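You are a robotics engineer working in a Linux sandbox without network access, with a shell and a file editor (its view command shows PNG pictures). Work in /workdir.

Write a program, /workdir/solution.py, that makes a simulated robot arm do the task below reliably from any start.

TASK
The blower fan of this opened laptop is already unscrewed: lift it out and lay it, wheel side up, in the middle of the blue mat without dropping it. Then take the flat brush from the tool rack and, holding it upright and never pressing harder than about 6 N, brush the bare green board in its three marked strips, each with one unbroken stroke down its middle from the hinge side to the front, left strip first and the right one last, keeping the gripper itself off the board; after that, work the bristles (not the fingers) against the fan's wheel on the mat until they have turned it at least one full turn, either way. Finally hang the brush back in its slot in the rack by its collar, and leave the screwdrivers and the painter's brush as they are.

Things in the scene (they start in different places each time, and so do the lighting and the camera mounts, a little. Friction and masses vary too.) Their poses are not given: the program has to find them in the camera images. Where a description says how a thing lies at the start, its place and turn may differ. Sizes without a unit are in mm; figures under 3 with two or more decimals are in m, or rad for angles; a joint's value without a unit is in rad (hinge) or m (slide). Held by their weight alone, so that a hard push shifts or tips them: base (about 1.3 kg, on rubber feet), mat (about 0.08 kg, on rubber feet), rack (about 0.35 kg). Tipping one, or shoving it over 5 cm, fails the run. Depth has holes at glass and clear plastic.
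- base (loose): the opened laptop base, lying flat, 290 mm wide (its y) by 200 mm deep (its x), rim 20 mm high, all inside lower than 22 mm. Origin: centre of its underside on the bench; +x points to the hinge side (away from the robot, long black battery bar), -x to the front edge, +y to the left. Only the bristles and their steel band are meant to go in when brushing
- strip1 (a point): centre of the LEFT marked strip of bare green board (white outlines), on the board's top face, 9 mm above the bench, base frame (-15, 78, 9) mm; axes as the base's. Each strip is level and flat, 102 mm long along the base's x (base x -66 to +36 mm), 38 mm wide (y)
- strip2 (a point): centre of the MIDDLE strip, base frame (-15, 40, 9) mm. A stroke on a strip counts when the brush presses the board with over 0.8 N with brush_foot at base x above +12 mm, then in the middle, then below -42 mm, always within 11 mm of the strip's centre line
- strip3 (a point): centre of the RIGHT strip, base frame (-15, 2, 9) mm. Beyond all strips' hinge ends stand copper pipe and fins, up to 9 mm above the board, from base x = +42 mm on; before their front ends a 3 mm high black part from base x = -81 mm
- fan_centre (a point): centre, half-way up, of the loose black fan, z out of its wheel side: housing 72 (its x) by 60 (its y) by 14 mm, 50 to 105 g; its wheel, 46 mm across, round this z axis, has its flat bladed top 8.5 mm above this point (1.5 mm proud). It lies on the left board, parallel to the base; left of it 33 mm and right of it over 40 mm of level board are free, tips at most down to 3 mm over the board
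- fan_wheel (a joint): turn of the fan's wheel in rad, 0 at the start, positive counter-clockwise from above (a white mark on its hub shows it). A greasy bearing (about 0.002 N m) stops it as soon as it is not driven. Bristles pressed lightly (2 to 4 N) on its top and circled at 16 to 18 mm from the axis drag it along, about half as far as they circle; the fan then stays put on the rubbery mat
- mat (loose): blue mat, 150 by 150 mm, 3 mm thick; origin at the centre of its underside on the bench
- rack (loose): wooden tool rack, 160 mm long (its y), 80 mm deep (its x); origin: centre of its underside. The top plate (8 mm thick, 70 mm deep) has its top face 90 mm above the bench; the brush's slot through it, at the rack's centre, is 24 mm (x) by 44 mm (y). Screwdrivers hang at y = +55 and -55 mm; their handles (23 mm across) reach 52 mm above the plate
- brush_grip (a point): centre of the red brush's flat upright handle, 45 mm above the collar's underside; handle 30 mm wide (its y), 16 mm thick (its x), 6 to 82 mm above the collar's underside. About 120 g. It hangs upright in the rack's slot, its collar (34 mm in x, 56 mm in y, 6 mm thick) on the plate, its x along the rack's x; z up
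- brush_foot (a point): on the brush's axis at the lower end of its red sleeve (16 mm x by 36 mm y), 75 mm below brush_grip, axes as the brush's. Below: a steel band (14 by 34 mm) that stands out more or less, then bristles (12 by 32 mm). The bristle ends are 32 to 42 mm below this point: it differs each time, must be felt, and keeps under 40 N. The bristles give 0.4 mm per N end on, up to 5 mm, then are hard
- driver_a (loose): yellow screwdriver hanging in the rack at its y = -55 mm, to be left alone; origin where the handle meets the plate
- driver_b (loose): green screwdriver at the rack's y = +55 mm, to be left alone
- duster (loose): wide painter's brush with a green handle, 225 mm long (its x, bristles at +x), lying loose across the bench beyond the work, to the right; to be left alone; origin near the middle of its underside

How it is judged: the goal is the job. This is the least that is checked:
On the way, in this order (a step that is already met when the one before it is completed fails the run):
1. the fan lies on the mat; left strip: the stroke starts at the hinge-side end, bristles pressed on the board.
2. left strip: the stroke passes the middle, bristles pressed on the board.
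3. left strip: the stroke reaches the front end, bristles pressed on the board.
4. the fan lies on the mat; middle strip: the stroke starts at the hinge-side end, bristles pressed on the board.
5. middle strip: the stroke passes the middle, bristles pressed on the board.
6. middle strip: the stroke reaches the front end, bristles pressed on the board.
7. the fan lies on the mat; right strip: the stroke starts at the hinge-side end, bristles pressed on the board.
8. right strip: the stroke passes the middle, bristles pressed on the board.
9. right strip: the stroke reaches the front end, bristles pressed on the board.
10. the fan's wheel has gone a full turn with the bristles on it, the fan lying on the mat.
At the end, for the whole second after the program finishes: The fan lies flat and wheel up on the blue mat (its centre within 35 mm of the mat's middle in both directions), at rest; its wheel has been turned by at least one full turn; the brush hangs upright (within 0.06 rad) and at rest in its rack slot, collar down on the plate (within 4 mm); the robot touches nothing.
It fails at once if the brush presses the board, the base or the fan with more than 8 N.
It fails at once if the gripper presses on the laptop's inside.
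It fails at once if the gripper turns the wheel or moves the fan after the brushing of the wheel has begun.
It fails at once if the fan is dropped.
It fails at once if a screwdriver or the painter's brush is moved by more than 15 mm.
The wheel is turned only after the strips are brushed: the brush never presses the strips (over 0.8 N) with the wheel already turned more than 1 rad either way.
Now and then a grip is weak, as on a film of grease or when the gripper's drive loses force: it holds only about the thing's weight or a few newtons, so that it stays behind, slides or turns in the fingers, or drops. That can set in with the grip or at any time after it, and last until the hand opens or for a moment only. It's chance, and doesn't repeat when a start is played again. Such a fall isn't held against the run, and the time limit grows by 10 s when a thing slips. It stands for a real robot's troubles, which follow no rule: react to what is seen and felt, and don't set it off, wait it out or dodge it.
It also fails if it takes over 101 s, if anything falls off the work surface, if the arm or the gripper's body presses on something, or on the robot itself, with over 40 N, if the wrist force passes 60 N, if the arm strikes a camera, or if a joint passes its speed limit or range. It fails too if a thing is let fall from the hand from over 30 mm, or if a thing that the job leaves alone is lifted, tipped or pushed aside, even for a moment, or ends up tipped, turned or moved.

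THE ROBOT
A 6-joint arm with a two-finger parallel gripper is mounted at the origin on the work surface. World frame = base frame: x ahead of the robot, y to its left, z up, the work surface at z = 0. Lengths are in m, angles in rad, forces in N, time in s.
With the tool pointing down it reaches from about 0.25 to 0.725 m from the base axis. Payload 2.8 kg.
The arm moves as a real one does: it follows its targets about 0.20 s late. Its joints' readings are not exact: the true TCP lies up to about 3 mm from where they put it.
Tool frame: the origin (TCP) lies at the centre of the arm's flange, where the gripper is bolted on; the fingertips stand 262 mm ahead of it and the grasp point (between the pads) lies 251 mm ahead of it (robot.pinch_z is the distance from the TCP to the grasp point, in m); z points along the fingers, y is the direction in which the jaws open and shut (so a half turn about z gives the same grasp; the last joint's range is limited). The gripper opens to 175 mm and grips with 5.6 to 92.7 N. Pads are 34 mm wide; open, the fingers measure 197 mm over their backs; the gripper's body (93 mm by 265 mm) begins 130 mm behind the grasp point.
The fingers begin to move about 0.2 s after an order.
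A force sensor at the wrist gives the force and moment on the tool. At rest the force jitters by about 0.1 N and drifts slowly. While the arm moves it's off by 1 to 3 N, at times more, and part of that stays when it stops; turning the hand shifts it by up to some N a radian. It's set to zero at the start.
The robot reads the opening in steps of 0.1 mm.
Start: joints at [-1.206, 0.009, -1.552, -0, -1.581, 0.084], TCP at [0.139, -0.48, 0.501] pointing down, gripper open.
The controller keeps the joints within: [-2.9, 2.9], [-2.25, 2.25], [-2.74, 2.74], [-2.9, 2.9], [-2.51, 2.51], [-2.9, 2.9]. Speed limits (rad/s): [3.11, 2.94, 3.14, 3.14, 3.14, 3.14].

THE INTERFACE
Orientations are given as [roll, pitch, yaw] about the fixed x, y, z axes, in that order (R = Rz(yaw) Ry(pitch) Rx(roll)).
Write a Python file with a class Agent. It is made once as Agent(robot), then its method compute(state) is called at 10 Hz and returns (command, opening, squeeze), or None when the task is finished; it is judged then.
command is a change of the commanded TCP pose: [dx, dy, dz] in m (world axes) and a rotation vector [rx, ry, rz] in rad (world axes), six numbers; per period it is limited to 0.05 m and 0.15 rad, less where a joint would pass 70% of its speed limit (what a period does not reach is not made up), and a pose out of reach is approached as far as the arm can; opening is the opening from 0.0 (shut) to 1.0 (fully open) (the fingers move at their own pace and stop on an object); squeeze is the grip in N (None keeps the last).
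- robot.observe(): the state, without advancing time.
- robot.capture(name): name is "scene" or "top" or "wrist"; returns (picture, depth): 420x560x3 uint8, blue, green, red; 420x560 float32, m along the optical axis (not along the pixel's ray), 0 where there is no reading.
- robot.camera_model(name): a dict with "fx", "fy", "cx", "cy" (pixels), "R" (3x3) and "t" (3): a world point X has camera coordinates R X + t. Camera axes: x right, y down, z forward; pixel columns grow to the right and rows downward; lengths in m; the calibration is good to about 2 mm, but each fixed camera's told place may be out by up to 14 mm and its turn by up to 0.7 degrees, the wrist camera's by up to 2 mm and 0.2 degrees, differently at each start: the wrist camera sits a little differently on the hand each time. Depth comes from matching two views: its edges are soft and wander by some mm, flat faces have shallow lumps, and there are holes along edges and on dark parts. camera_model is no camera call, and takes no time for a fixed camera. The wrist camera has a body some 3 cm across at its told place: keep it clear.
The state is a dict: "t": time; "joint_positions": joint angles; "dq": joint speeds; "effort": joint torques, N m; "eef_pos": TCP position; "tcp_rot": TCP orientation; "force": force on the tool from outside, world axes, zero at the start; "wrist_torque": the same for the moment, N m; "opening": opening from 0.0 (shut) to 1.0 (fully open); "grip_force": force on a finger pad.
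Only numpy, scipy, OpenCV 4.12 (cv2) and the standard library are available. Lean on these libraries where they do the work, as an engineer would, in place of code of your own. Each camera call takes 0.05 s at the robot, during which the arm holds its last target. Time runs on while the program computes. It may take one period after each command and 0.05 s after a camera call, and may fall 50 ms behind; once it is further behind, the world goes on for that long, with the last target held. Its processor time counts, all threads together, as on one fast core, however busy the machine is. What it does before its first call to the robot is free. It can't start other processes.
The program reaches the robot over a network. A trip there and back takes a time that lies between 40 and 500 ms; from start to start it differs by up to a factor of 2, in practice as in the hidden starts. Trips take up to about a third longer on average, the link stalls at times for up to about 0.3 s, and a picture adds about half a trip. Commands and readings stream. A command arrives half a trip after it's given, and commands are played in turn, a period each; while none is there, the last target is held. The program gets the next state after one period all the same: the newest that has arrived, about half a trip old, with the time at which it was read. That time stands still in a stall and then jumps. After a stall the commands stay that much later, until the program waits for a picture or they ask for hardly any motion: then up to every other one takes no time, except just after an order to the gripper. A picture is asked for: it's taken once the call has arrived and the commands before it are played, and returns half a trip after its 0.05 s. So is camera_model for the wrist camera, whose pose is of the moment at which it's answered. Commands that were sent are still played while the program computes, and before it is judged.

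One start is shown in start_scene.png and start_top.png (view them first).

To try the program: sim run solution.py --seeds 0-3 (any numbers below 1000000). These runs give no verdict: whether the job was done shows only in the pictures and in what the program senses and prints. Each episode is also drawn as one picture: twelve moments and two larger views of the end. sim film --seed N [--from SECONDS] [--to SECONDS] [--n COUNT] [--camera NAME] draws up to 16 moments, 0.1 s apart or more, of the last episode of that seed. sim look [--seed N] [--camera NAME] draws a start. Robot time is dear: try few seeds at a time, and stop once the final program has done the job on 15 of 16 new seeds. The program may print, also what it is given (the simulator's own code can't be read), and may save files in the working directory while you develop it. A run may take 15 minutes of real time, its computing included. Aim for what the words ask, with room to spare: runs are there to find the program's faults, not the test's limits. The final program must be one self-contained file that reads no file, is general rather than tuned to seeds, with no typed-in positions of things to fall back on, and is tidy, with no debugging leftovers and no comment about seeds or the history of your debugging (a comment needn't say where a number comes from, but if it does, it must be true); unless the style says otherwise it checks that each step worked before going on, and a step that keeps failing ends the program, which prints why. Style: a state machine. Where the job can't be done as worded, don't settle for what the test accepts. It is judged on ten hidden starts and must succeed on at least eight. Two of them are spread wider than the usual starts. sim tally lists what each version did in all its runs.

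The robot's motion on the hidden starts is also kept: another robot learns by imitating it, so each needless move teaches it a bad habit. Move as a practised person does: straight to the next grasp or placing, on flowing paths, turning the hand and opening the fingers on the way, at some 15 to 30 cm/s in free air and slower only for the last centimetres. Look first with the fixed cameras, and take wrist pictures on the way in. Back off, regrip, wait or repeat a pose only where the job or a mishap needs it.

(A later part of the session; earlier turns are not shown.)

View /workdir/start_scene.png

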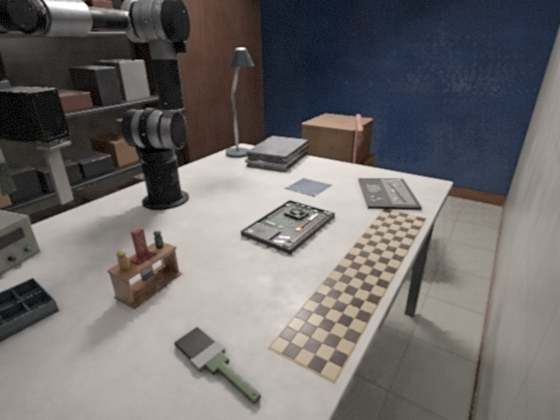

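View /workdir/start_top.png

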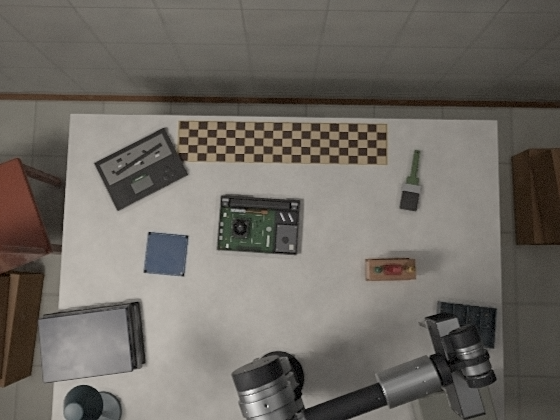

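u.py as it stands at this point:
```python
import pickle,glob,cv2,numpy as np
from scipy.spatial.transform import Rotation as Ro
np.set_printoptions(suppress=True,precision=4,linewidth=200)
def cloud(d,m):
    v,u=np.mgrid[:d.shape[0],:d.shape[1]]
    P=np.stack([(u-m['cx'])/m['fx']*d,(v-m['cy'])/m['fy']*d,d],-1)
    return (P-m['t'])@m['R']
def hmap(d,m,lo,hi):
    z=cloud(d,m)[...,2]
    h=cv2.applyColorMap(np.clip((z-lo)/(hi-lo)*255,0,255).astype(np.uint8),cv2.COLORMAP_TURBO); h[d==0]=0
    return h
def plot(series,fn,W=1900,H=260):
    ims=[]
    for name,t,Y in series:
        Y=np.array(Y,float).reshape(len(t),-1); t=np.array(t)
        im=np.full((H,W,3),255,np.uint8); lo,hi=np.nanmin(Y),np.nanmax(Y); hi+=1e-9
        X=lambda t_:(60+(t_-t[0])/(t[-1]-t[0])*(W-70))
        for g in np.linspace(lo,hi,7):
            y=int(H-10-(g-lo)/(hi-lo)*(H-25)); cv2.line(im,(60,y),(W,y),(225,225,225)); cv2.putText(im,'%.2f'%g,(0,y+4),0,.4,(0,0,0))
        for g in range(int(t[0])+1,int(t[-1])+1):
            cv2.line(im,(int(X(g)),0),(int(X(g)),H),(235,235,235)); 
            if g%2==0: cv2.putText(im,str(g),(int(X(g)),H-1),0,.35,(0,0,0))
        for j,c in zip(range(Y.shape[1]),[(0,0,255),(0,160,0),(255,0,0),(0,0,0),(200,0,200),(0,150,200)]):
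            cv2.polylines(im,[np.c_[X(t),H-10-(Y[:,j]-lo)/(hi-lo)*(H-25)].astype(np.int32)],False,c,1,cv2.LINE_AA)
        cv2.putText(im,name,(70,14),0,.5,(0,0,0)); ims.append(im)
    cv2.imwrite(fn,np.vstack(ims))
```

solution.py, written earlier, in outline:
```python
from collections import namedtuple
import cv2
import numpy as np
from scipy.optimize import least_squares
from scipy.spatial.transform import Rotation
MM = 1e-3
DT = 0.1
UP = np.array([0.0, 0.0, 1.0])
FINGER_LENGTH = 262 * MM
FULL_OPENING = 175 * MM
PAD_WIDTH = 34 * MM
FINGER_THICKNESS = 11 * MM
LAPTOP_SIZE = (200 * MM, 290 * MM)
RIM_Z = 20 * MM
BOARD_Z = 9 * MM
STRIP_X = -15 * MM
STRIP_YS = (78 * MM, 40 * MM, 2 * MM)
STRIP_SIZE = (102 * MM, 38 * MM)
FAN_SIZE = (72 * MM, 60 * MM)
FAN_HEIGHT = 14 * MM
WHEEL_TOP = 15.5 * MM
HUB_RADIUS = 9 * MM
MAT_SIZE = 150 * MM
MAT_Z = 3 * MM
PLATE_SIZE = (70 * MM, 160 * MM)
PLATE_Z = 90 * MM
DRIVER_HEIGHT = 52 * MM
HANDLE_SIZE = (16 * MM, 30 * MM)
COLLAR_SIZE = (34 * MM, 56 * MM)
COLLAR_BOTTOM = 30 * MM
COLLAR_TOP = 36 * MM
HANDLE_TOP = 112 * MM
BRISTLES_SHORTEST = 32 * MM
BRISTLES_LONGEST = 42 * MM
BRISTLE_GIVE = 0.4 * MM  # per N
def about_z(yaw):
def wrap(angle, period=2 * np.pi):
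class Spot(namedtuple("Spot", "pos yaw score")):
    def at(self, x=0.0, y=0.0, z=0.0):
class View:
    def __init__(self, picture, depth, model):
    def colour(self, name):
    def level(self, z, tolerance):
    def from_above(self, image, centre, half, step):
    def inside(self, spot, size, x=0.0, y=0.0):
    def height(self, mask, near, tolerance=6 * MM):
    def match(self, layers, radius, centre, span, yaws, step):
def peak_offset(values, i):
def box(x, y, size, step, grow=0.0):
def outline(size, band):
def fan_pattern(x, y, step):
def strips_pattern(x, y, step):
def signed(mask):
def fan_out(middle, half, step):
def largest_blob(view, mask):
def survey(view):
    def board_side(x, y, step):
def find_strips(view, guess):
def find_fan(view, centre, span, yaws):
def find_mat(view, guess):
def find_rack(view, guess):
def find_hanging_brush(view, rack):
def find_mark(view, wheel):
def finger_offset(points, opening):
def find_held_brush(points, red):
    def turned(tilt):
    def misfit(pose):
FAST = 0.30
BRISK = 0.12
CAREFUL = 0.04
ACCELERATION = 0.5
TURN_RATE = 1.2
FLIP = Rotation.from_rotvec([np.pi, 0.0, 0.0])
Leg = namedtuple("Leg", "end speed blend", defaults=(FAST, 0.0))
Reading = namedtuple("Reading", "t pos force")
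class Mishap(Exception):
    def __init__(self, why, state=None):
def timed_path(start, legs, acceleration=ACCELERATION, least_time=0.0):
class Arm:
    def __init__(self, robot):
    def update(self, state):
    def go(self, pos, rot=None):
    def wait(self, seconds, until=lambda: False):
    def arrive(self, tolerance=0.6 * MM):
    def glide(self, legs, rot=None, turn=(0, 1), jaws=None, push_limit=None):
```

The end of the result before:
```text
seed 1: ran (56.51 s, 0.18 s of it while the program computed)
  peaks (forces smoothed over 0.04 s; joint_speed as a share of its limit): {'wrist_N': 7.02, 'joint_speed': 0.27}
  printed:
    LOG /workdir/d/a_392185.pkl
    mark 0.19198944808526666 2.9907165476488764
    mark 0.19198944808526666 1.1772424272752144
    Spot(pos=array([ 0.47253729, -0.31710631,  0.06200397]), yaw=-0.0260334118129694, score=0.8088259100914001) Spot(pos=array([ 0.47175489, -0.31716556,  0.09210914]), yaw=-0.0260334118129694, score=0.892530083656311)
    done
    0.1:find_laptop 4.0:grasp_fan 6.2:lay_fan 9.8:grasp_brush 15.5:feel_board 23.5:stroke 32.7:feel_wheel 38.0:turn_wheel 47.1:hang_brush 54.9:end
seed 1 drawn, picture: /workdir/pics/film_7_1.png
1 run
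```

```bash
cd /workdir; cat > show.py <<'E'
from u import *
import sys
o=pickle.load(open(sys.argv[1],'rb')); L=o['log']
t0,t1=(float(sys.argv[2]),float(sys.argv[3])) if len(sys.argv)>2 else (0,200)
L=[l for l in L if t0<=l['st']['t']<=t1]
t=[l['st']['t'] for l in L]
lev=[l['level'] if l['level'] is not None else np.nan for l in L]
S=[('pos',t,[l['seen'] for l in L]),('Fz',t,[l['st']['force'][2]-l['zero'] for l in L]),('Fxy',t,[l['st']['force'][:2] for l in L]),
 ('z-level seen(r) cmd(g)',t,[np.clip(np.nan_to_num([(l['seen'][2]-v)*1e3,(l['pos'][2]-v)*1e3],nan=4),-3,4) for l,v in zip(L,lev)]),
 ('gap,grip',t,[[min(l['st']['opening']*175,90),l['st']['grip_force']] for l in L]),('T',t,[l['st']['wrist_torque'] for l in L])]
plot(S,'a.png',H=240)
for n in o['notes']: print(n)
print(o['states'])
ims=[v[0] for v in o['views']]
while len(ims)%4: ims.append(ims[0]*0)
cv2.imwrite('b.png',np.vstack([np.hstack(ims[i:i+4]) for i in range(0,len(ims),4)]))
E
python3 show.py d/a_392185.pkl
```

View /workdir/a.png

View /workdir/b.png

View /workdir/pics/film_7_1.png

```text
('finger_offset', array([-0.0002,  0.0006,  0.    ]))
('find_strips', (array([0.5415, 0.1761, 0.0113]), 0.1836144529283055, 0.881982684135437))
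('find_fan', (array([0.5368, 0.2011, 0.0249]), 0.18182707197964268, 0.8746340274810791))
('find_mat', (array([0.4263, 0.3857, 0.0053]), 0.041291517019271626, 0.4130226671695709))
('find_fan', (array([0.4272, 0.3864, 0.0594]), 0.18200681000948032, 0.7120360136032104))
('find_rack', (array([ 0.4718, -0.3172,  0.0921]), -0.0260334118129694, 0.892530083656311))
('find_hanging_brush', (array([ 0.4723, -0.3176,  0.0616]), -0.0260334118129694, 0.8299057483673096))
('find_held_brush', (array([-0.0007,  0.    , -0.0405]), -0.008757522471714296))
('find_held_brush', (array([-0.0012,  0.    , -0.0405]), 0.002340654341901496))
('find_fan', (array([0.4242, 0.3874, 0.0189]), 0.1826416040770717, 0.8764590620994568))
('find_mark', 0.19198944808526666)
('find_held_brush', (array([-0.0006,  0.    , -0.0406]), -0.005814989693640075))
('find_mark', 2.9907165476488764)
('find_held_brush', (array([-0.0008,  0.    , -0.0406]), -0.0026972770308954183))
('find_mark', 1.1772424272752144)
('find_held_brush', (array([-0.0001,  0.    , -0.0406]), -0.014204701461979639))
('find_hanging_brush', (array([ 0.4725, -0.3171,  0.062 ]), -0.0260334118129694, 0.8088259100914001))
[(0.1, 'find_laptop'), (4.0, 'grasp_fan'), (6.2, 'lay_fan'), (9.8, 'grasp_brush'), (15.5, 'feel_board'), (23.5, 'stroke'), (32.7, 'feel_wheel'), (38.0, 'turn_wheel'), (47.1, 'hang_brush'), (54.9, 'end')]
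```

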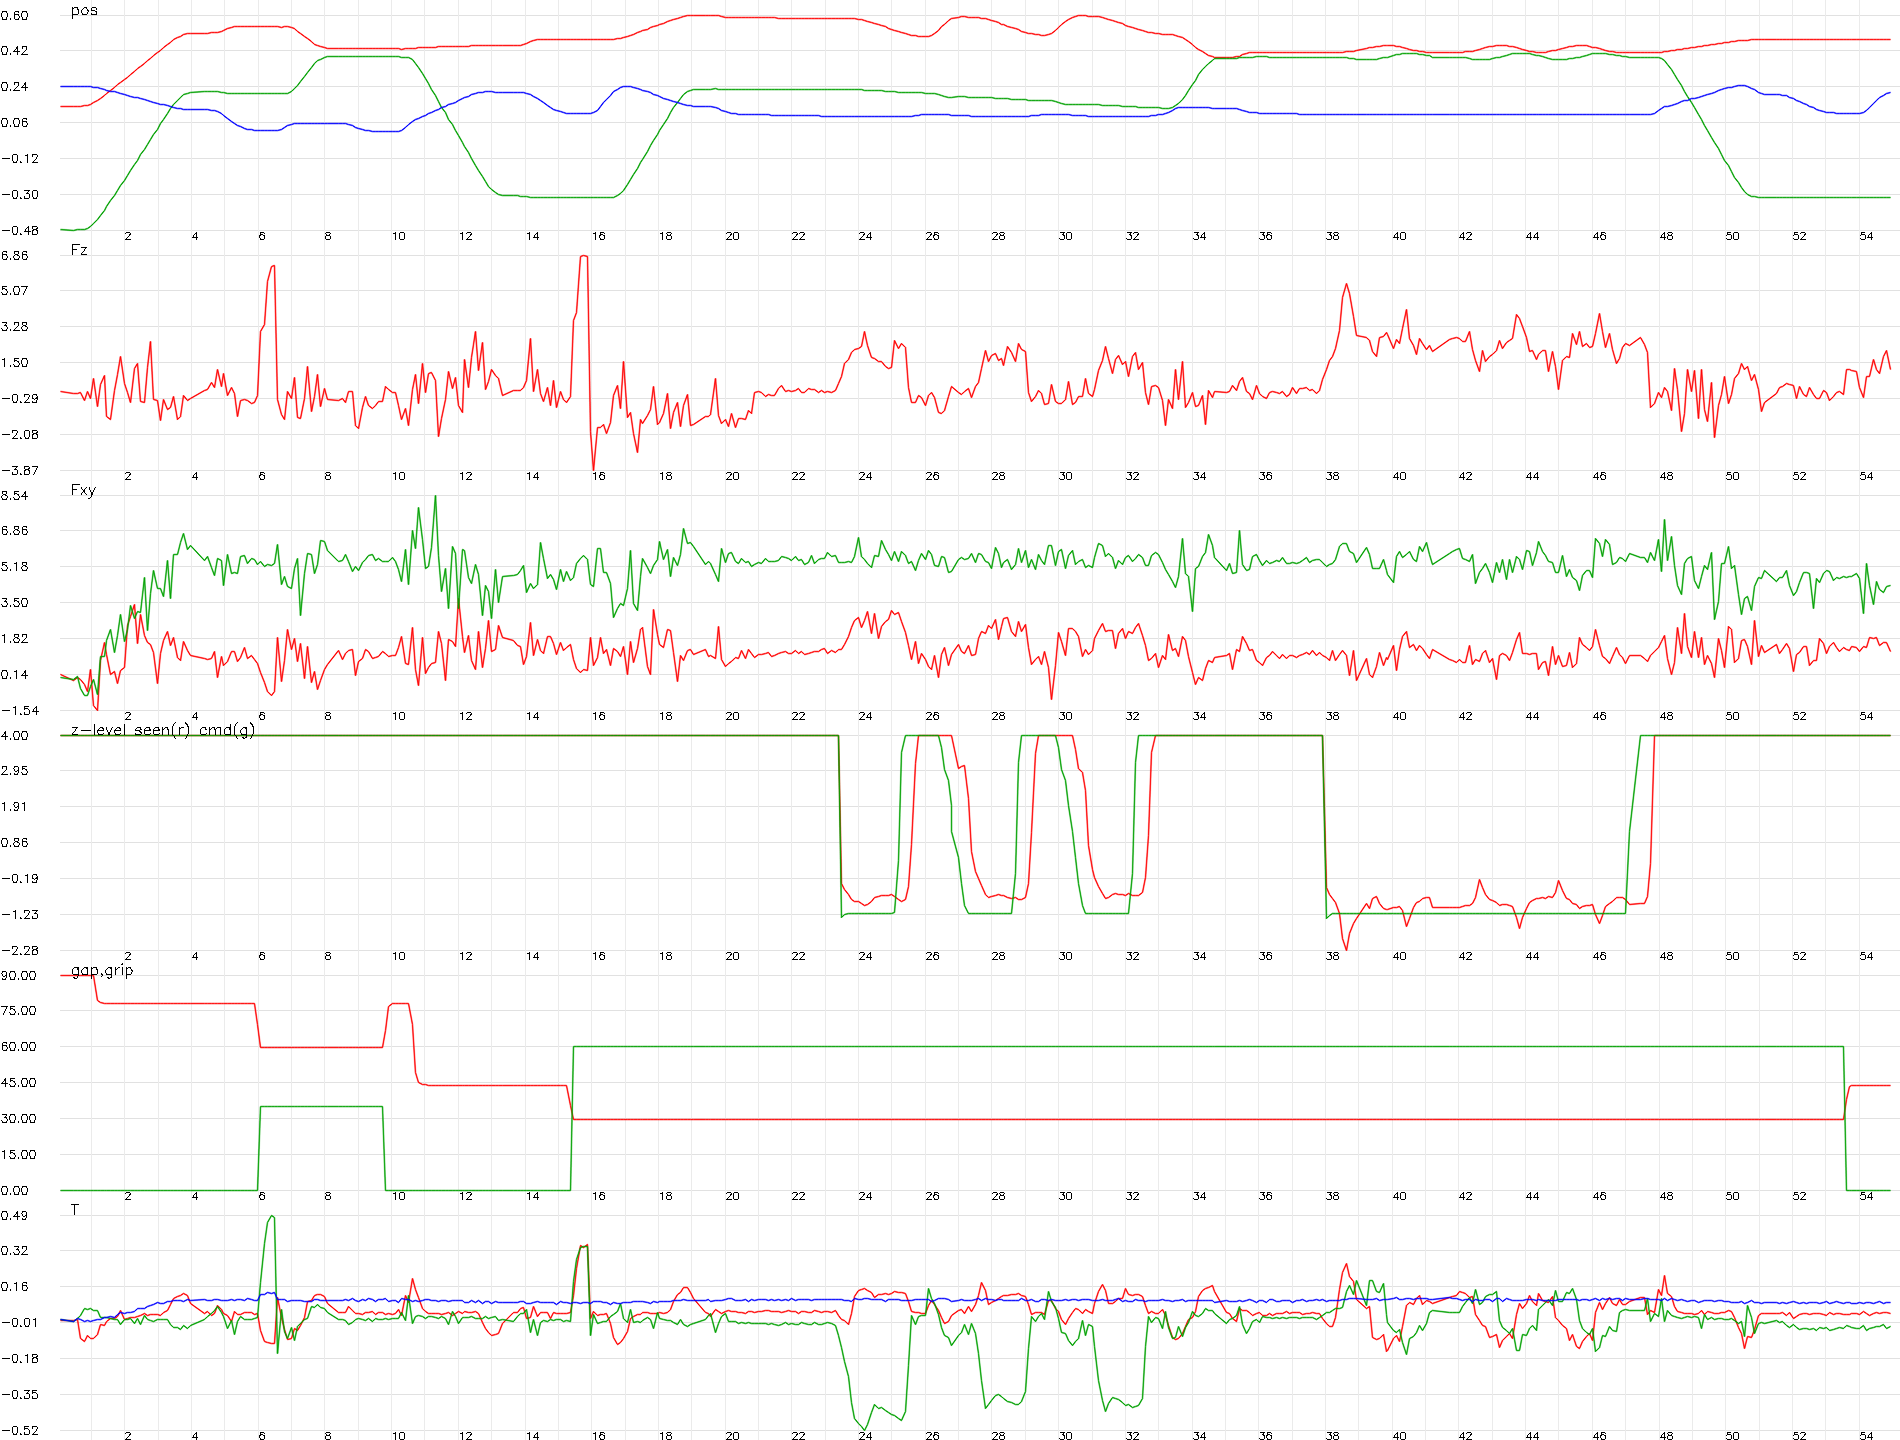

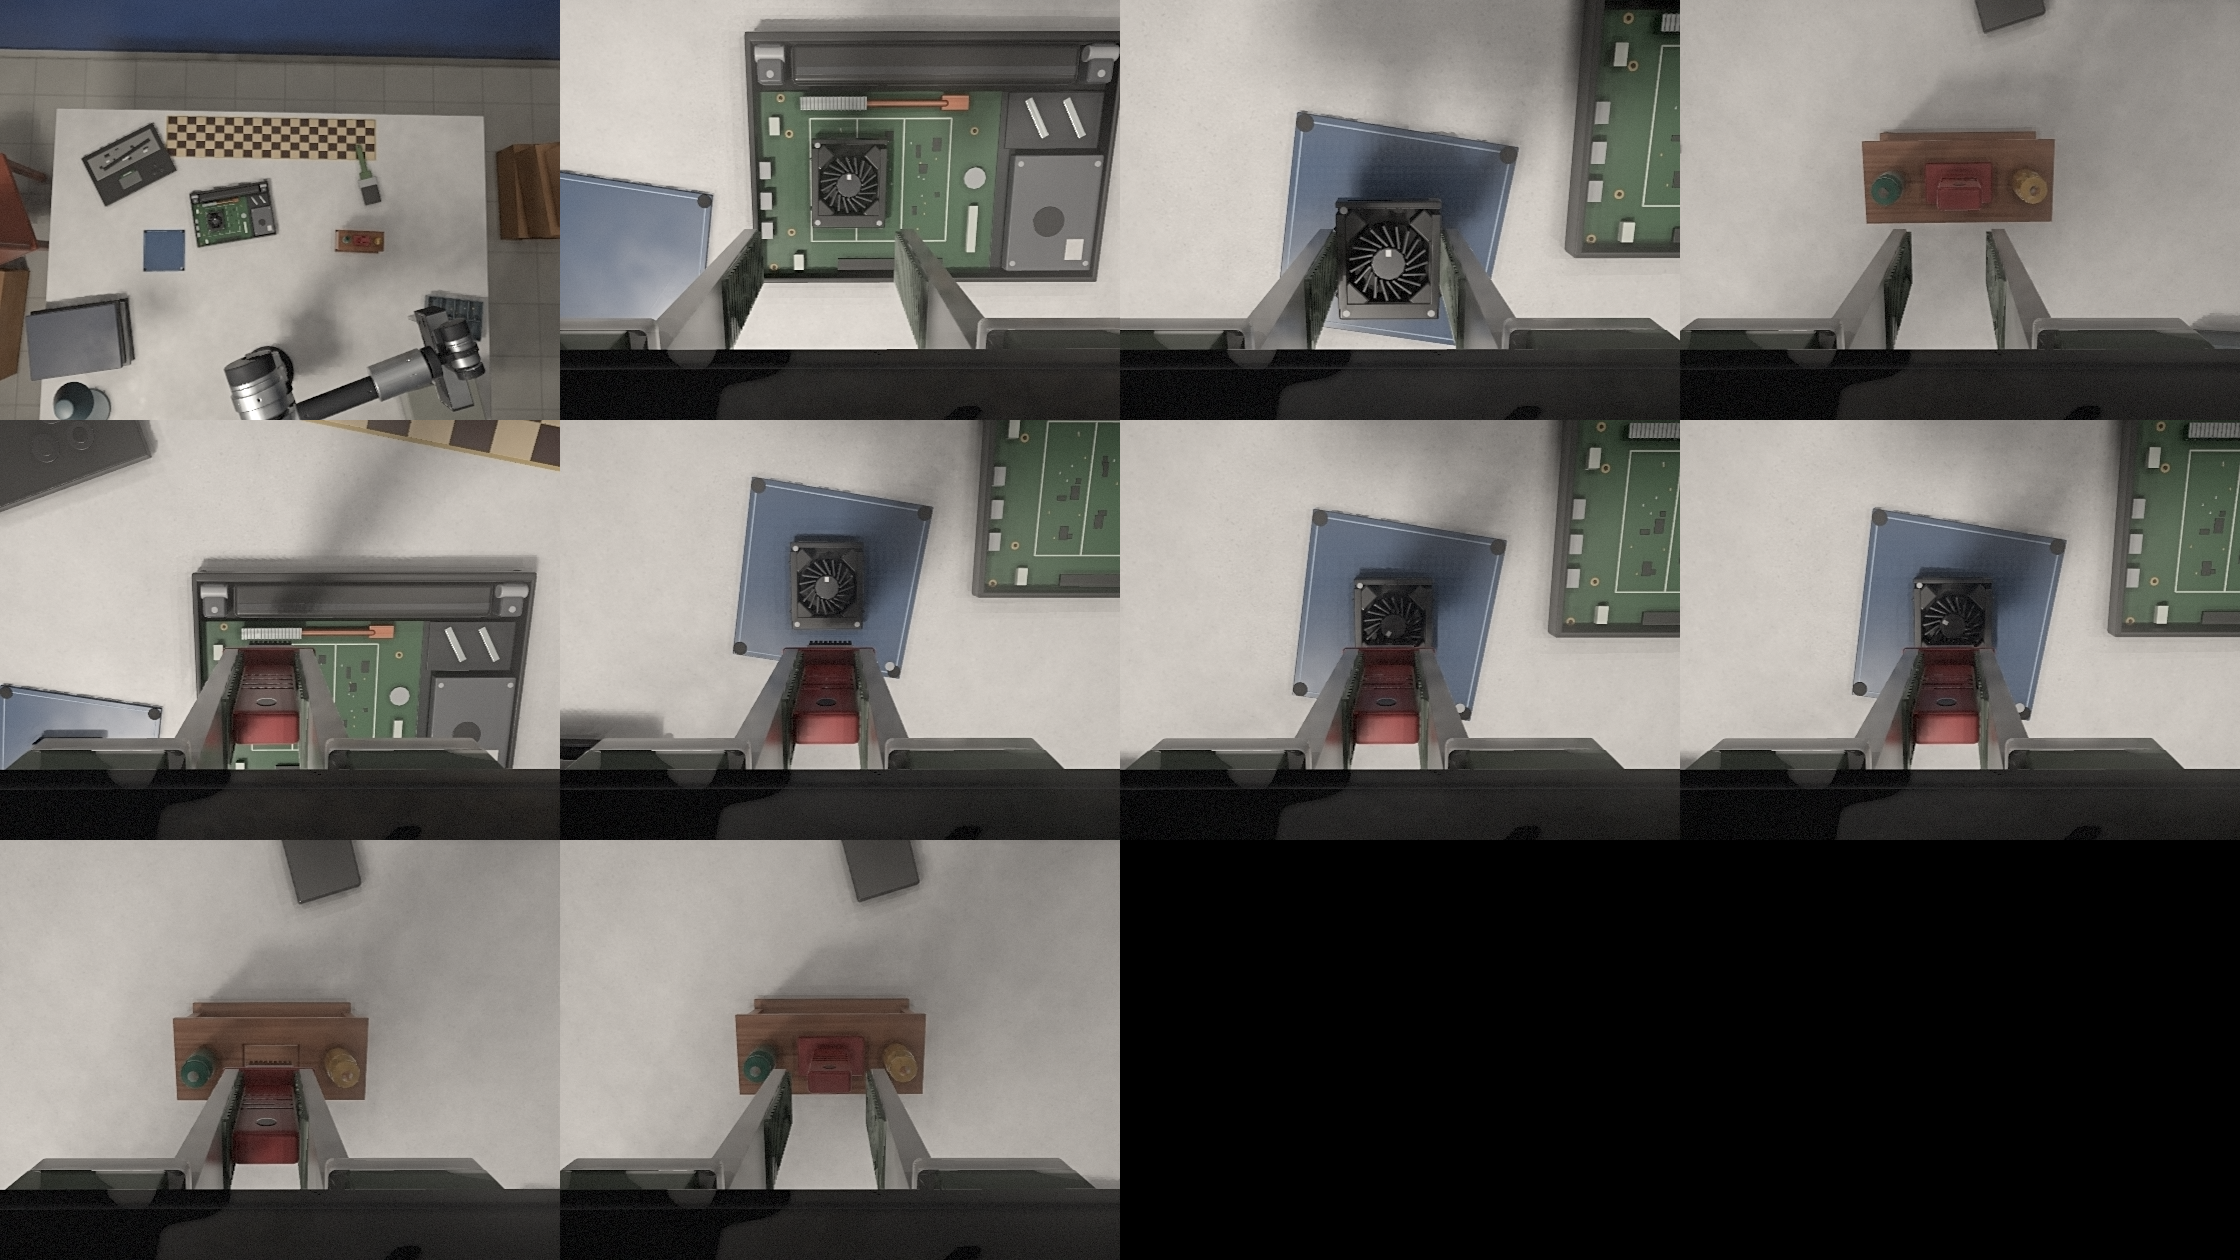

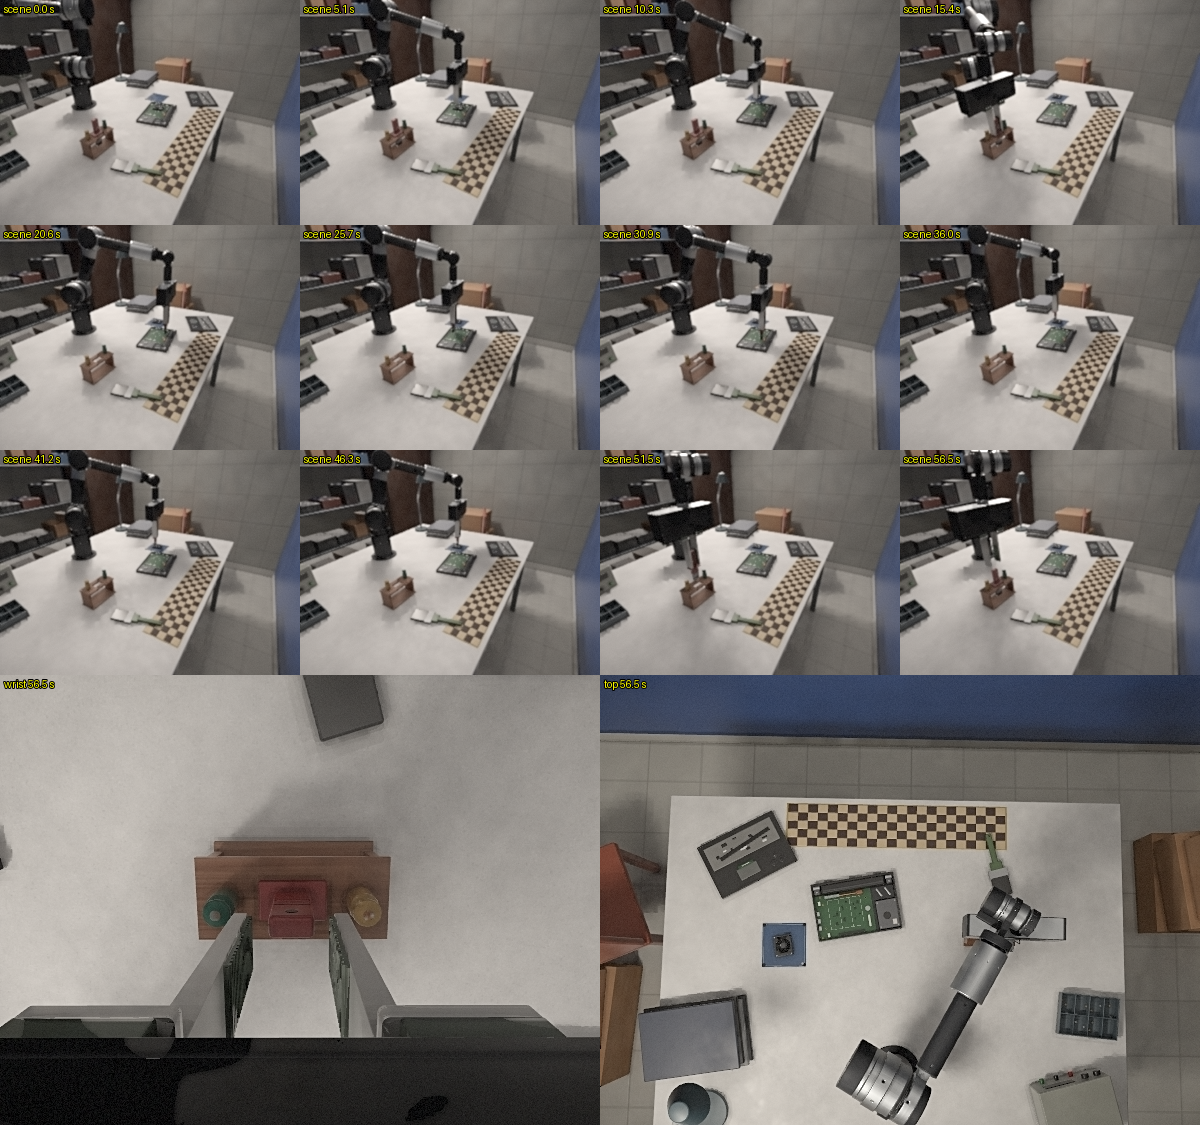

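```bash
cd /workdir; cat > t2.py <<'E'
from u import *
import solution as S,sys
o=pickle.load(open('d/a_392185.pkl','rb'))
w=[n[1] for n in o['notes'] if n[0]=='find_fan'][-1][0]+[0,0,.0015]
ims=[]
for p,d,m in o['views'][5:8]:
    v=S.View(p,d,m); g=v.from_above(v.grey,w,.03,.00012)[::-1,::-1]; z=v.from_above(v.z,w,.03,.00012)[::-1,::-1]
    ims.append(np.vstack([np.clip(g*2,0,255),np.clip((z-w[2]+.008)*16000,0,255)]).astype(np.uint8))
cv2.imwrite('a.png',np.hstack(ims))
for l in o['log']:
    t=l['st']['t']
    if 5.4<t<6.7 or 8.9<t<10.2 or 20<t<29.3 or 37.5<t<39.5 or 52.8<t<54: print('%.2f'%t,l['name'][:8],(l['seen']*1e3).round(2),(l['pos']*1e3).round(2),'%.2f'%(l['st']['force'][2]-l['zero']),round((l['level'] or 0)*1e3,2),round(l['st']['opening']*175,1))
E
python3 t2.py
```

View /workdir/a.png

```text
5.48 grasp_fa [537.01 201.45  34.84] [536.79 201.07  16.45] -0.40 0.0 78.0
5.58 grasp_fa [537.05 201.4   29.06] [536.79 201.07  16.45] -0.37 0.0 78.0
5.69 grasp_fa [537.21 201.41  24.29] [536.79 201.07  16.45] -0.42 0.0 78.0
5.79 grasp_fa [537.1  201.3   20.61] [536.79 201.07  16.45] -0.54 0.0 78.0
5.89 grasp_fa [536.94 201.16  18.34] [536.79 201.07  16.45] -0.51 0.0 78.0
5.98 grasp_fa [536.98 201.16  17.52] [536.79 201.07  16.45] -0.16 0.0 69.4
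6.08 grasp_fa [537.05 201.15  17.34] [536.79 201.07  16.45] 3.05 0.0 59.8
6.19 lay_fan [537.04 201.17  17.32] [536.79 201.07  18.78] 3.40 0.0 59.8
6.29 lay_fan [537.03 201.16  17.32] [536.79 201.07  25.76] 5.51 0.0 59.8
6.39 lay_fan [537.04 201.16  17.32] [536.79 201.07  36.79] 6.27 0.0 59.8
6.47 lay_fan [537.04 201.16  17.31] [535.12 203.89  47.19] 6.32 0.0 59.8
6.58 lay_fan [536.92 201.11  17.36] [529.95 212.63  51.4 ] -0.34 0.0 59.8
6.69 lay_fan [534.59 200.04  22.54] [521.9  226.22  51.45] -1.10 0.0 59.8
8.91 lay_fan [426.57 386.72  34.21] [426.3  385.74  15.15] -1.65 0.0 59.8
9.02 lay_fan [425.86 386.    25.82] [426.3  385.74  13.19] -1.78 0.0 59.8
9.12 lay_fan [425.8  385.95  21.19] [426.3  385.74  11.64] -0.75 0.0 59.8
9.22 lay_fan [426.05 386.17  18.54] [426.3  385.74  11.64] -0.21 0.0 59.8
9.31 lay_fan [426.16 386.28  16.56] [426.3  385.74  11.64] -0.64 0.0 59.8
9.42 lay_fan [426.15 386.3   14.38] [426.3  385.74  11.64] -0.79 0.0 59.8
9.52 lay_fan [426.04 386.19  12.92] [426.3  385.74  11.64] -0.66 0.0 59.8
9.62 lay_fan [426.07 386.19  12.34] [426.3  385.74  11.64] -0.46 0.0 59.8
9.72 lay_fan [426.11 386.24  12.17] [426.3  385.74  11.64] -0.43 0.0 59.8
9.81 grasp_br [426.14 386.27  12.14] [426.3  385.74  14.09] 0.28 0.0 66.7
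9.92 grasp_br [426.16 386.29  12.12] [426.3  385.74  21.43] 0.13 0.0 76.8
10.02 grasp_br [426.14 386.3   12.08] [426.3  385.71  33.67] 0.01 0.0 77.9
10.12 grasp_br [426.16 386.3   12.1 ] [426.39 382.07  50.15] -0.00 0.0 78.0
20.10 feel_boa [582.08 222.2  106.78] [580.88 222.1   95.78] -1.70 0.0 29.6
20.19 feel_boa [581.7  222.25 103.4 ] [580.88 222.1   95.78] -1.03 0.0 29.6
20.30 feel_boa [581.65 222.33 100.65] [580.88 222.1   95.78] -1.74 0.0 29.6
20.40 feel_boa [581.66 222.37  99.31] [580.88 222.1   95.78] -1.29 0.0 29.6
20.50 feel_boa [581.59 222.38  98.26] [580.88 222.1   95.78] -1.29 0.0 29.6
20.60 feel_boa [581.37 222.31  97.31] [580.88 222.1   95.78] -1.33 0.0 29.6
20.70 feel_boa [581.21 222.25  96.69] [580.88 222.1   95.78] -0.91 0.0 29.6
20.78 feel_boa [581.11 222.21  96.41] [580.88 222.1   95.78] -1.04 0.0 29.6
20.89 feel_boa [581.08 222.21  96.26] [580.53 222.03  95.18] 0.00 0.0 29.6
21.00 feel_boa [581.04 222.17  96.16] [580.29 221.99  94.78] 0.07 0.0 29.6
21.10 feel_boa [581.02 222.19  96.11] [580.25 221.98  94.71] 0.01 0.0 29.6
21.20 feel_boa [580.91 222.14  95.81] [580.07 221.95  94.41] -0.21 0.0 29.6
21.30 feel_boa [580.58 222.06  95.21] [579.72 221.88  93.81] -0.09 0.0 29.6
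21.40 feel_boa [580.33 221.99  94.72] [579.43 221.83  93.32] -0.13 0.0 29.6
21.49 feel_boa [580.19 221.97  94.37] [579.22 221.79  92.97] -0.18 0.0 29.6
21.59 feel_boa [579.94 221.92  93.81] [578.94 221.74  92.48] 0.19 0.0 29.6
21.69 feel_boa [579.56 221.82  93.04] [578.58 221.67  91.88] 0.33 0.0 29.6
21.80 feel_boa [579.16 221.72  92.26] [578.23 221.61  91.28] 0.05 0.0 29.6
21.90 feel_boa [578.98 221.7   92.08] [577.9  221.54  90.73] 0.12 0.0 29.6
22.00 feel_boa [578.89 221.73  92.13] [577.9  221.54  90.73] 0.07 0.0 29.6
22.10 feel_boa [578.67 221.72  91.96] [577.82 221.53  90.59] 0.08 0.0 29.6
22.20 feel_boa [578.35 221.66  91.53] [577.59 221.49  90.21] 0.18 0.0 29.6
22.30 feel_boa [578.13 221.61  91.23] [577.37 221.45  89.83] 0.01 0.0 29.6
22.38 feel_boa [578.03 221.62  91.06] [577.27 221.43  89.66] 0.01 0.0 29.6
22.49 feel_boa [577.93 221.59  90.84] [577.19 221.41  89.52] 0.21 0.0 29.6
22.60 feel_boa [577.72 221.57  90.5 ] [576.98 221.37  89.16] 0.15 0.0 29.6
22.68 feel_boa [577.56 221.51  90.25] [576.83 221.35  88.91] 0.16 0.0 29.6
22.79 feel_boa [577.43 221.5   90.03] [576.67 221.32  88.63] -0.00 0.0 29.6
22.90 feel_boa [577.3  221.47  89.79] [576.54 221.29  88.43] 0.09 0.0 29.6
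22.99 feel_boa [577.15 221.46  89.54] [576.38 221.26  88.14] -0.01 0.0 29.6
23.07 feel_boa [577.   221.44  89.31] [576.25 221.24  87.93] 0.04 0.0 29.6
23.20 feel_boa [576.82 221.39  88.99] [576.05 221.2   87.59] 0.00 0.0 29.6
23.30 feel_boa [576.68 221.36  88.74] [575.92 221.18  87.37] 0.08 0.0 29.6
23.40 feel_boa [576.57 221.36  88.52] [575.88 221.17  87.29] 0.45 0.0 29.6
23.50 stroke [576.49 221.33  88.33] [575.19 221.04  87.33] 0.82 88.65 29.6
23.59 stroke [576.42 221.33  88.14] [573.53 220.73  87.41] 1.45 88.65 29.6
23.69 stroke [576.36 221.32  88.  ] [571.39 220.33  87.45] 1.63 88.65 29.6
23.80 stroke [576.09 221.29  87.83] [567.9  219.69  87.45] 2.01 88.65 29.6
23.89 stroke [575.42 221.18  87.78] [563.05 218.79  87.45] 2.15 88.65 29.6
24.00 stroke [573.76 220.87  87.78] [557.36 217.73  87.45] 2.19 88.65 29.6
24.10 stroke [571.34 220.4   87.74] [551.66 216.67  87.45] 2.27 88.65 29.6
24.19 stroke [568.19 219.79  87.71] [545.96 215.61  87.5 ] 3.03 88.7 29.6
24.28 stroke [564.09 218.99  87.75] [540.27 214.56  87.5 ] 2.36 88.7 29.6
24.39 stroke [558.39 217.93  87.81] [534.57 213.5   87.46] 1.75 88.66 29.6
24.48 stroke [553.28 217.06  87.89] [528.87 212.44  87.45] 1.72 88.65 29.6
24.60 stroke [546.74 215.93  87.9 ] [523.18 211.38  87.42] 1.55 88.62 29.6
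24.70 stroke [541.13 214.88  87.91] [517.48 210.32  87.4 ] 1.55 88.6 29.6
24.80 stroke [535.5  213.8   87.88] [511.78 209.27  87.36] 1.28 88.56 29.6
24.90 stroke [529.81 212.74  87.82] [506.08 208.21  87.31] 1.21 88.51 29.6
24.99 stroke [524.61 211.77  87.83] [500.5  207.17  87.28] 1.27 88.48 29.6
25.08 stroke [519.43 210.8   87.83] [496.06 206.35  87.36] 2.62 88.56 29.6
25.19 stroke [513.25 209.64  87.76] [492.9  205.76  88.9 ] 2.20 88.57 29.6
25.30 stroke [507.16 208.5   87.75] [489.84 205.19  92.1 ] 2.42 88.6 29.6
25.40 stroke [501.86 207.52  87.8 ] [487.44 204.75  94.62] 2.22 88.62 29.6
25.50 stroke [497.31 206.61  88.21] [486.   204.48  96.12] 0.24 88.62 29.6
25.60 stroke [494.06 206.27  89.43] [485.51 204.39  96.62] -0.48 88.62 29.6
25.70 stroke [491.75 206.07  91.8 ] [487.76 203.69  96.68] -0.52 88.62 29.6
25.80 stroke [489.12 205.5   94.21] [494.49 201.59  96.85] -0.13 88.62 29.6
25.89 stroke [487.53 205.14  95.68] [505.72 198.09  97.14] -0.23 88.62 29.6
26.00 stroke [486.79 204.79  96.29] [521.43 193.2   97.54] -0.66 88.62 29.6
26.10 stroke [487.89 204.56  97.04] [539.9  187.45  98.02] -0.16 88.62 29.6
26.18 stroke [493.5  203.5   98.05] [555.94 182.87  98.17] -0.02 88.62 29.6
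26.27 stroke [503.19 200.55  98.41] [568.2  181.85  96.74] -0.27 88.62 29.6
26.39 stroke [519.61 195.18  98.43] [578.92 183.08  94.16] -1.00 88.62 29.6
26.49 stroke [535.67 190.23  98.47] [585.59 184.32  92.25] -1.05 88.62 29.6
26.58 stroke [549.72 186.48  98.1 ] [587.82 184.74  91.62] -0.92 88.62 29.6
26.70 stroke [565.   184.26  96.47] [587.16 184.61  91.3 ] -0.20 88.62 29.6
26.80 stroke [575.27 184.23  94.34] [585.58 184.32  90.56] 0.30 88.62 29.6
26.80 stroke [575.27 184.23  94.34] [583.98 184.02  89.8 ] 0.30 88.62 29.6
27.00 stroke [584.83 185.04  91.63] [582.38 183.73  89.04] -0.01 88.62 29.6
27.09 stroke [585.85 185.18  91.71] [580.78 183.43  88.28] -0.12 88.62 29.6
27.19 stroke [585.91 185.18  91.74] [579.14 183.12  87.63] 0.06 88.62 29.6
27.30 stroke [584.81 184.72  90.76] [576.7  182.67  87.42] 0.17 88.62 29.6
27.39 stroke [582.91 184.    89.21] [572.77 181.94  87.42] -0.23 88.62 29.6
27.50 stroke [581.71 183.32  88.62] [567.39 180.94  87.42] 0.30 88.62 29.6
27.60 stroke [580.65 182.8   88.44] [561.5  179.85  87.42] 0.50 88.62 29.6
27.69 stroke [579.22 182.18  88.22] [555.61 178.76  87.42] 1.21 88.62 29.6
27.79 stroke [576.67 181.24  88.01] [549.72 177.66  87.46] 2.08 88.66 29.6
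27.90 stroke [572.03 180.6   87.89] [543.83 176.57  87.43] 1.52 88.63 29.6
28.00 stroke [566.68 180.09  87.91] [537.94 175.47  87.43] 1.83 88.63 29.6
28.10 stroke [560.94 179.41  87.96] [532.05 174.38  87.45] 1.97 88.65 29.6
28.19 stroke [555.62 178.6   87.99] [526.16 173.29  87.45] 1.58 88.65 29.6
28.29 stroke [549.74 177.64  87.96] [520.27 172.19  87.45] 1.72 88.65 29.6
28.35 stroke [546.34 177.02  87.94] [514.38 171.1   87.42] 1.37 88.62 29.6
28.48 stroke [539.01 175.67  87.92] [508.52 170.01  87.46] 2.29 88.66 29.6
28.60 stroke [531.64 174.29  87.88] [503.65 169.11  87.46] 1.97 88.66 29.6
28.70 stroke [525.76 173.21  87.87] [500.21 168.47  88.58] 1.55 88.63 29.6
28.79 stroke [520.37 172.17  87.85] [497.08 167.89  91.85] 2.43 88.67 29.6
28.90 stroke [514.03 170.97  87.86] [494.51 167.41  94.54] 2.13 88.67 29.6
29.00 stroke [508.61 169.97  87.96] [492.97 167.12  96.16] 2.05 88.7 29.6
29.09 stroke [504.33 169.12  88.35] [492.45 167.03  96.7 ] -0.01 88.7 29.6
29.20 stroke [500.97 168.66  89.86] [494.7  166.33  96.75] -0.44 88.7 29.6
29.29 stroke [498.79 168.39  92.16] [501.43 164.23  96.93] -0.22 88.7 29.6
37.52 feel_whe [408.73 384.53  98.92] [408.63 384.47  97.56] 0.08 88.53 29.6
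37.62 feel_whe [408.73 384.55  98.68] [408.63 384.47  97.34] 0.15 88.53 29.6
37.73 feel_whe [408.74 384.54  98.46] [408.63 384.47  97.06] -0.07 88.53 29.6
37.81 feel_whe [408.74 384.55  98.25] [408.63 384.47  96.88] 0.08 88.53 29.6
37.92 feel_whe [408.74 384.58  98.  ] [408.63 384.47  96.85] 0.63 88.53 29.6
38.02 turn_whe [408.77 384.57  97.78] [408.75 384.01  96.88] 1.12 98.23 29.6
38.12 turn_whe [408.77 384.58  97.56] [409.13 382.66  96.96] 1.60 98.22 29.6
38.23 turn_whe [408.79 384.59  97.42] [409.97 380.46  97.01] 1.80 98.21 29.6
38.30 turn_whe [408.77 384.57  97.31] [411.64 377.62  97.  ] 2.20 98.2 29.6
38.41 turn_whe [408.92 384.11  97.  ] [414.48 374.58  97.01] 3.07 98.21 29.6
38.52 turn_whe [409.2  382.7   96.26] [418.16 372.24  97.  ] 4.75 98.2 29.6
38.62 turn_whe [410.01 380.41  95.75] [422.31 370.91  96.83] 5.42 98.03 29.6
38.73 turn_whe [411.71 377.88  96.25] [426.66 370.69  96.86] 4.92 98.06 29.6
38.83 turn_whe [414.23 375.11  96.54] [430.92 371.59  96.86] 3.77 98.06 29.6
38.92 turn_whe [416.82 372.45  96.66] [434.81 373.54  96.81] 2.86 98.01 29.6
38.92 turn_whe [416.82 372.45  96.66] [438.08 376.42  96.81] 2.86 98.01 29.6
38.92 turn_whe [416.82 372.45  96.66] [440.5  380.04  96.81] 2.86 98.01 29.6
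39.22 turn_whe [429.54 372.11  97.14] [441.93 384.15  96.86] 2.73 98.06 29.6
39.32 turn_whe [430.74 372.03  96.98] [442.25 388.5   96.85] 2.60 98.05 29.6
39.42 turn_whe [432.42 372.7   97.27] [441.46 392.78  96.86] 2.04 98.06 29.6
52.81 hang_bru [ 472.46 -317.05  116.97] [ 472.47 -317.18  104.23] -0.32 98.09 29.6
52.92 hang_bru [ 472.47 -317.03  111.9 ] [ 472.47 -317.18  102.66] 0.10 98.09 29.6
53.01 hang_bru [ 472.58 -317.16  109.65] [ 472.47 -317.18  102.66] -0.00 98.09 29.6
53.12 hang_bru [ 472.7  -317.21  107.06] [ 472.47 -317.18  102.66] -0.38 98.09 29.6
53.22 hang_bru [ 472.69 -317.21  105.24] [ 472.47 -317.18  102.66] -0.23 98.09 29.6
53.31 hang_bru [ 472.56 -317.14  103.94] [ 472.47 -317.18  102.66] 0.01 98.09 29.6
53.42 hang_bru [ 472.59 -317.15  103.35] [ 472.47 -317.18  102.66] 0.04 98.09 29.6
53.52 hang_bru [ 472.64 -317.18  103.18] [ 472.47 -317.18  102.66] -0.09 98.09 29.6
53.61 hang_bru [ 472.68 -317.17  103.15] [ 472.47 -317.18  104.75] 1.17 98.09 37.8
53.73 hang_bru [ 472.7  -317.22  103.18] [ 472.47 -317.18  111.01] 1.16 98.09 43.5
53.78 hang_bru [ 472.7  -317.22  103.15] [ 472.47 -317.18  121.45] 1.10 98.09 43.8
53.92 hang_bru [ 472.71 -317.22  103.17] [ 472.47 -317.18  136.05] 1.07 98.09 43.9
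```

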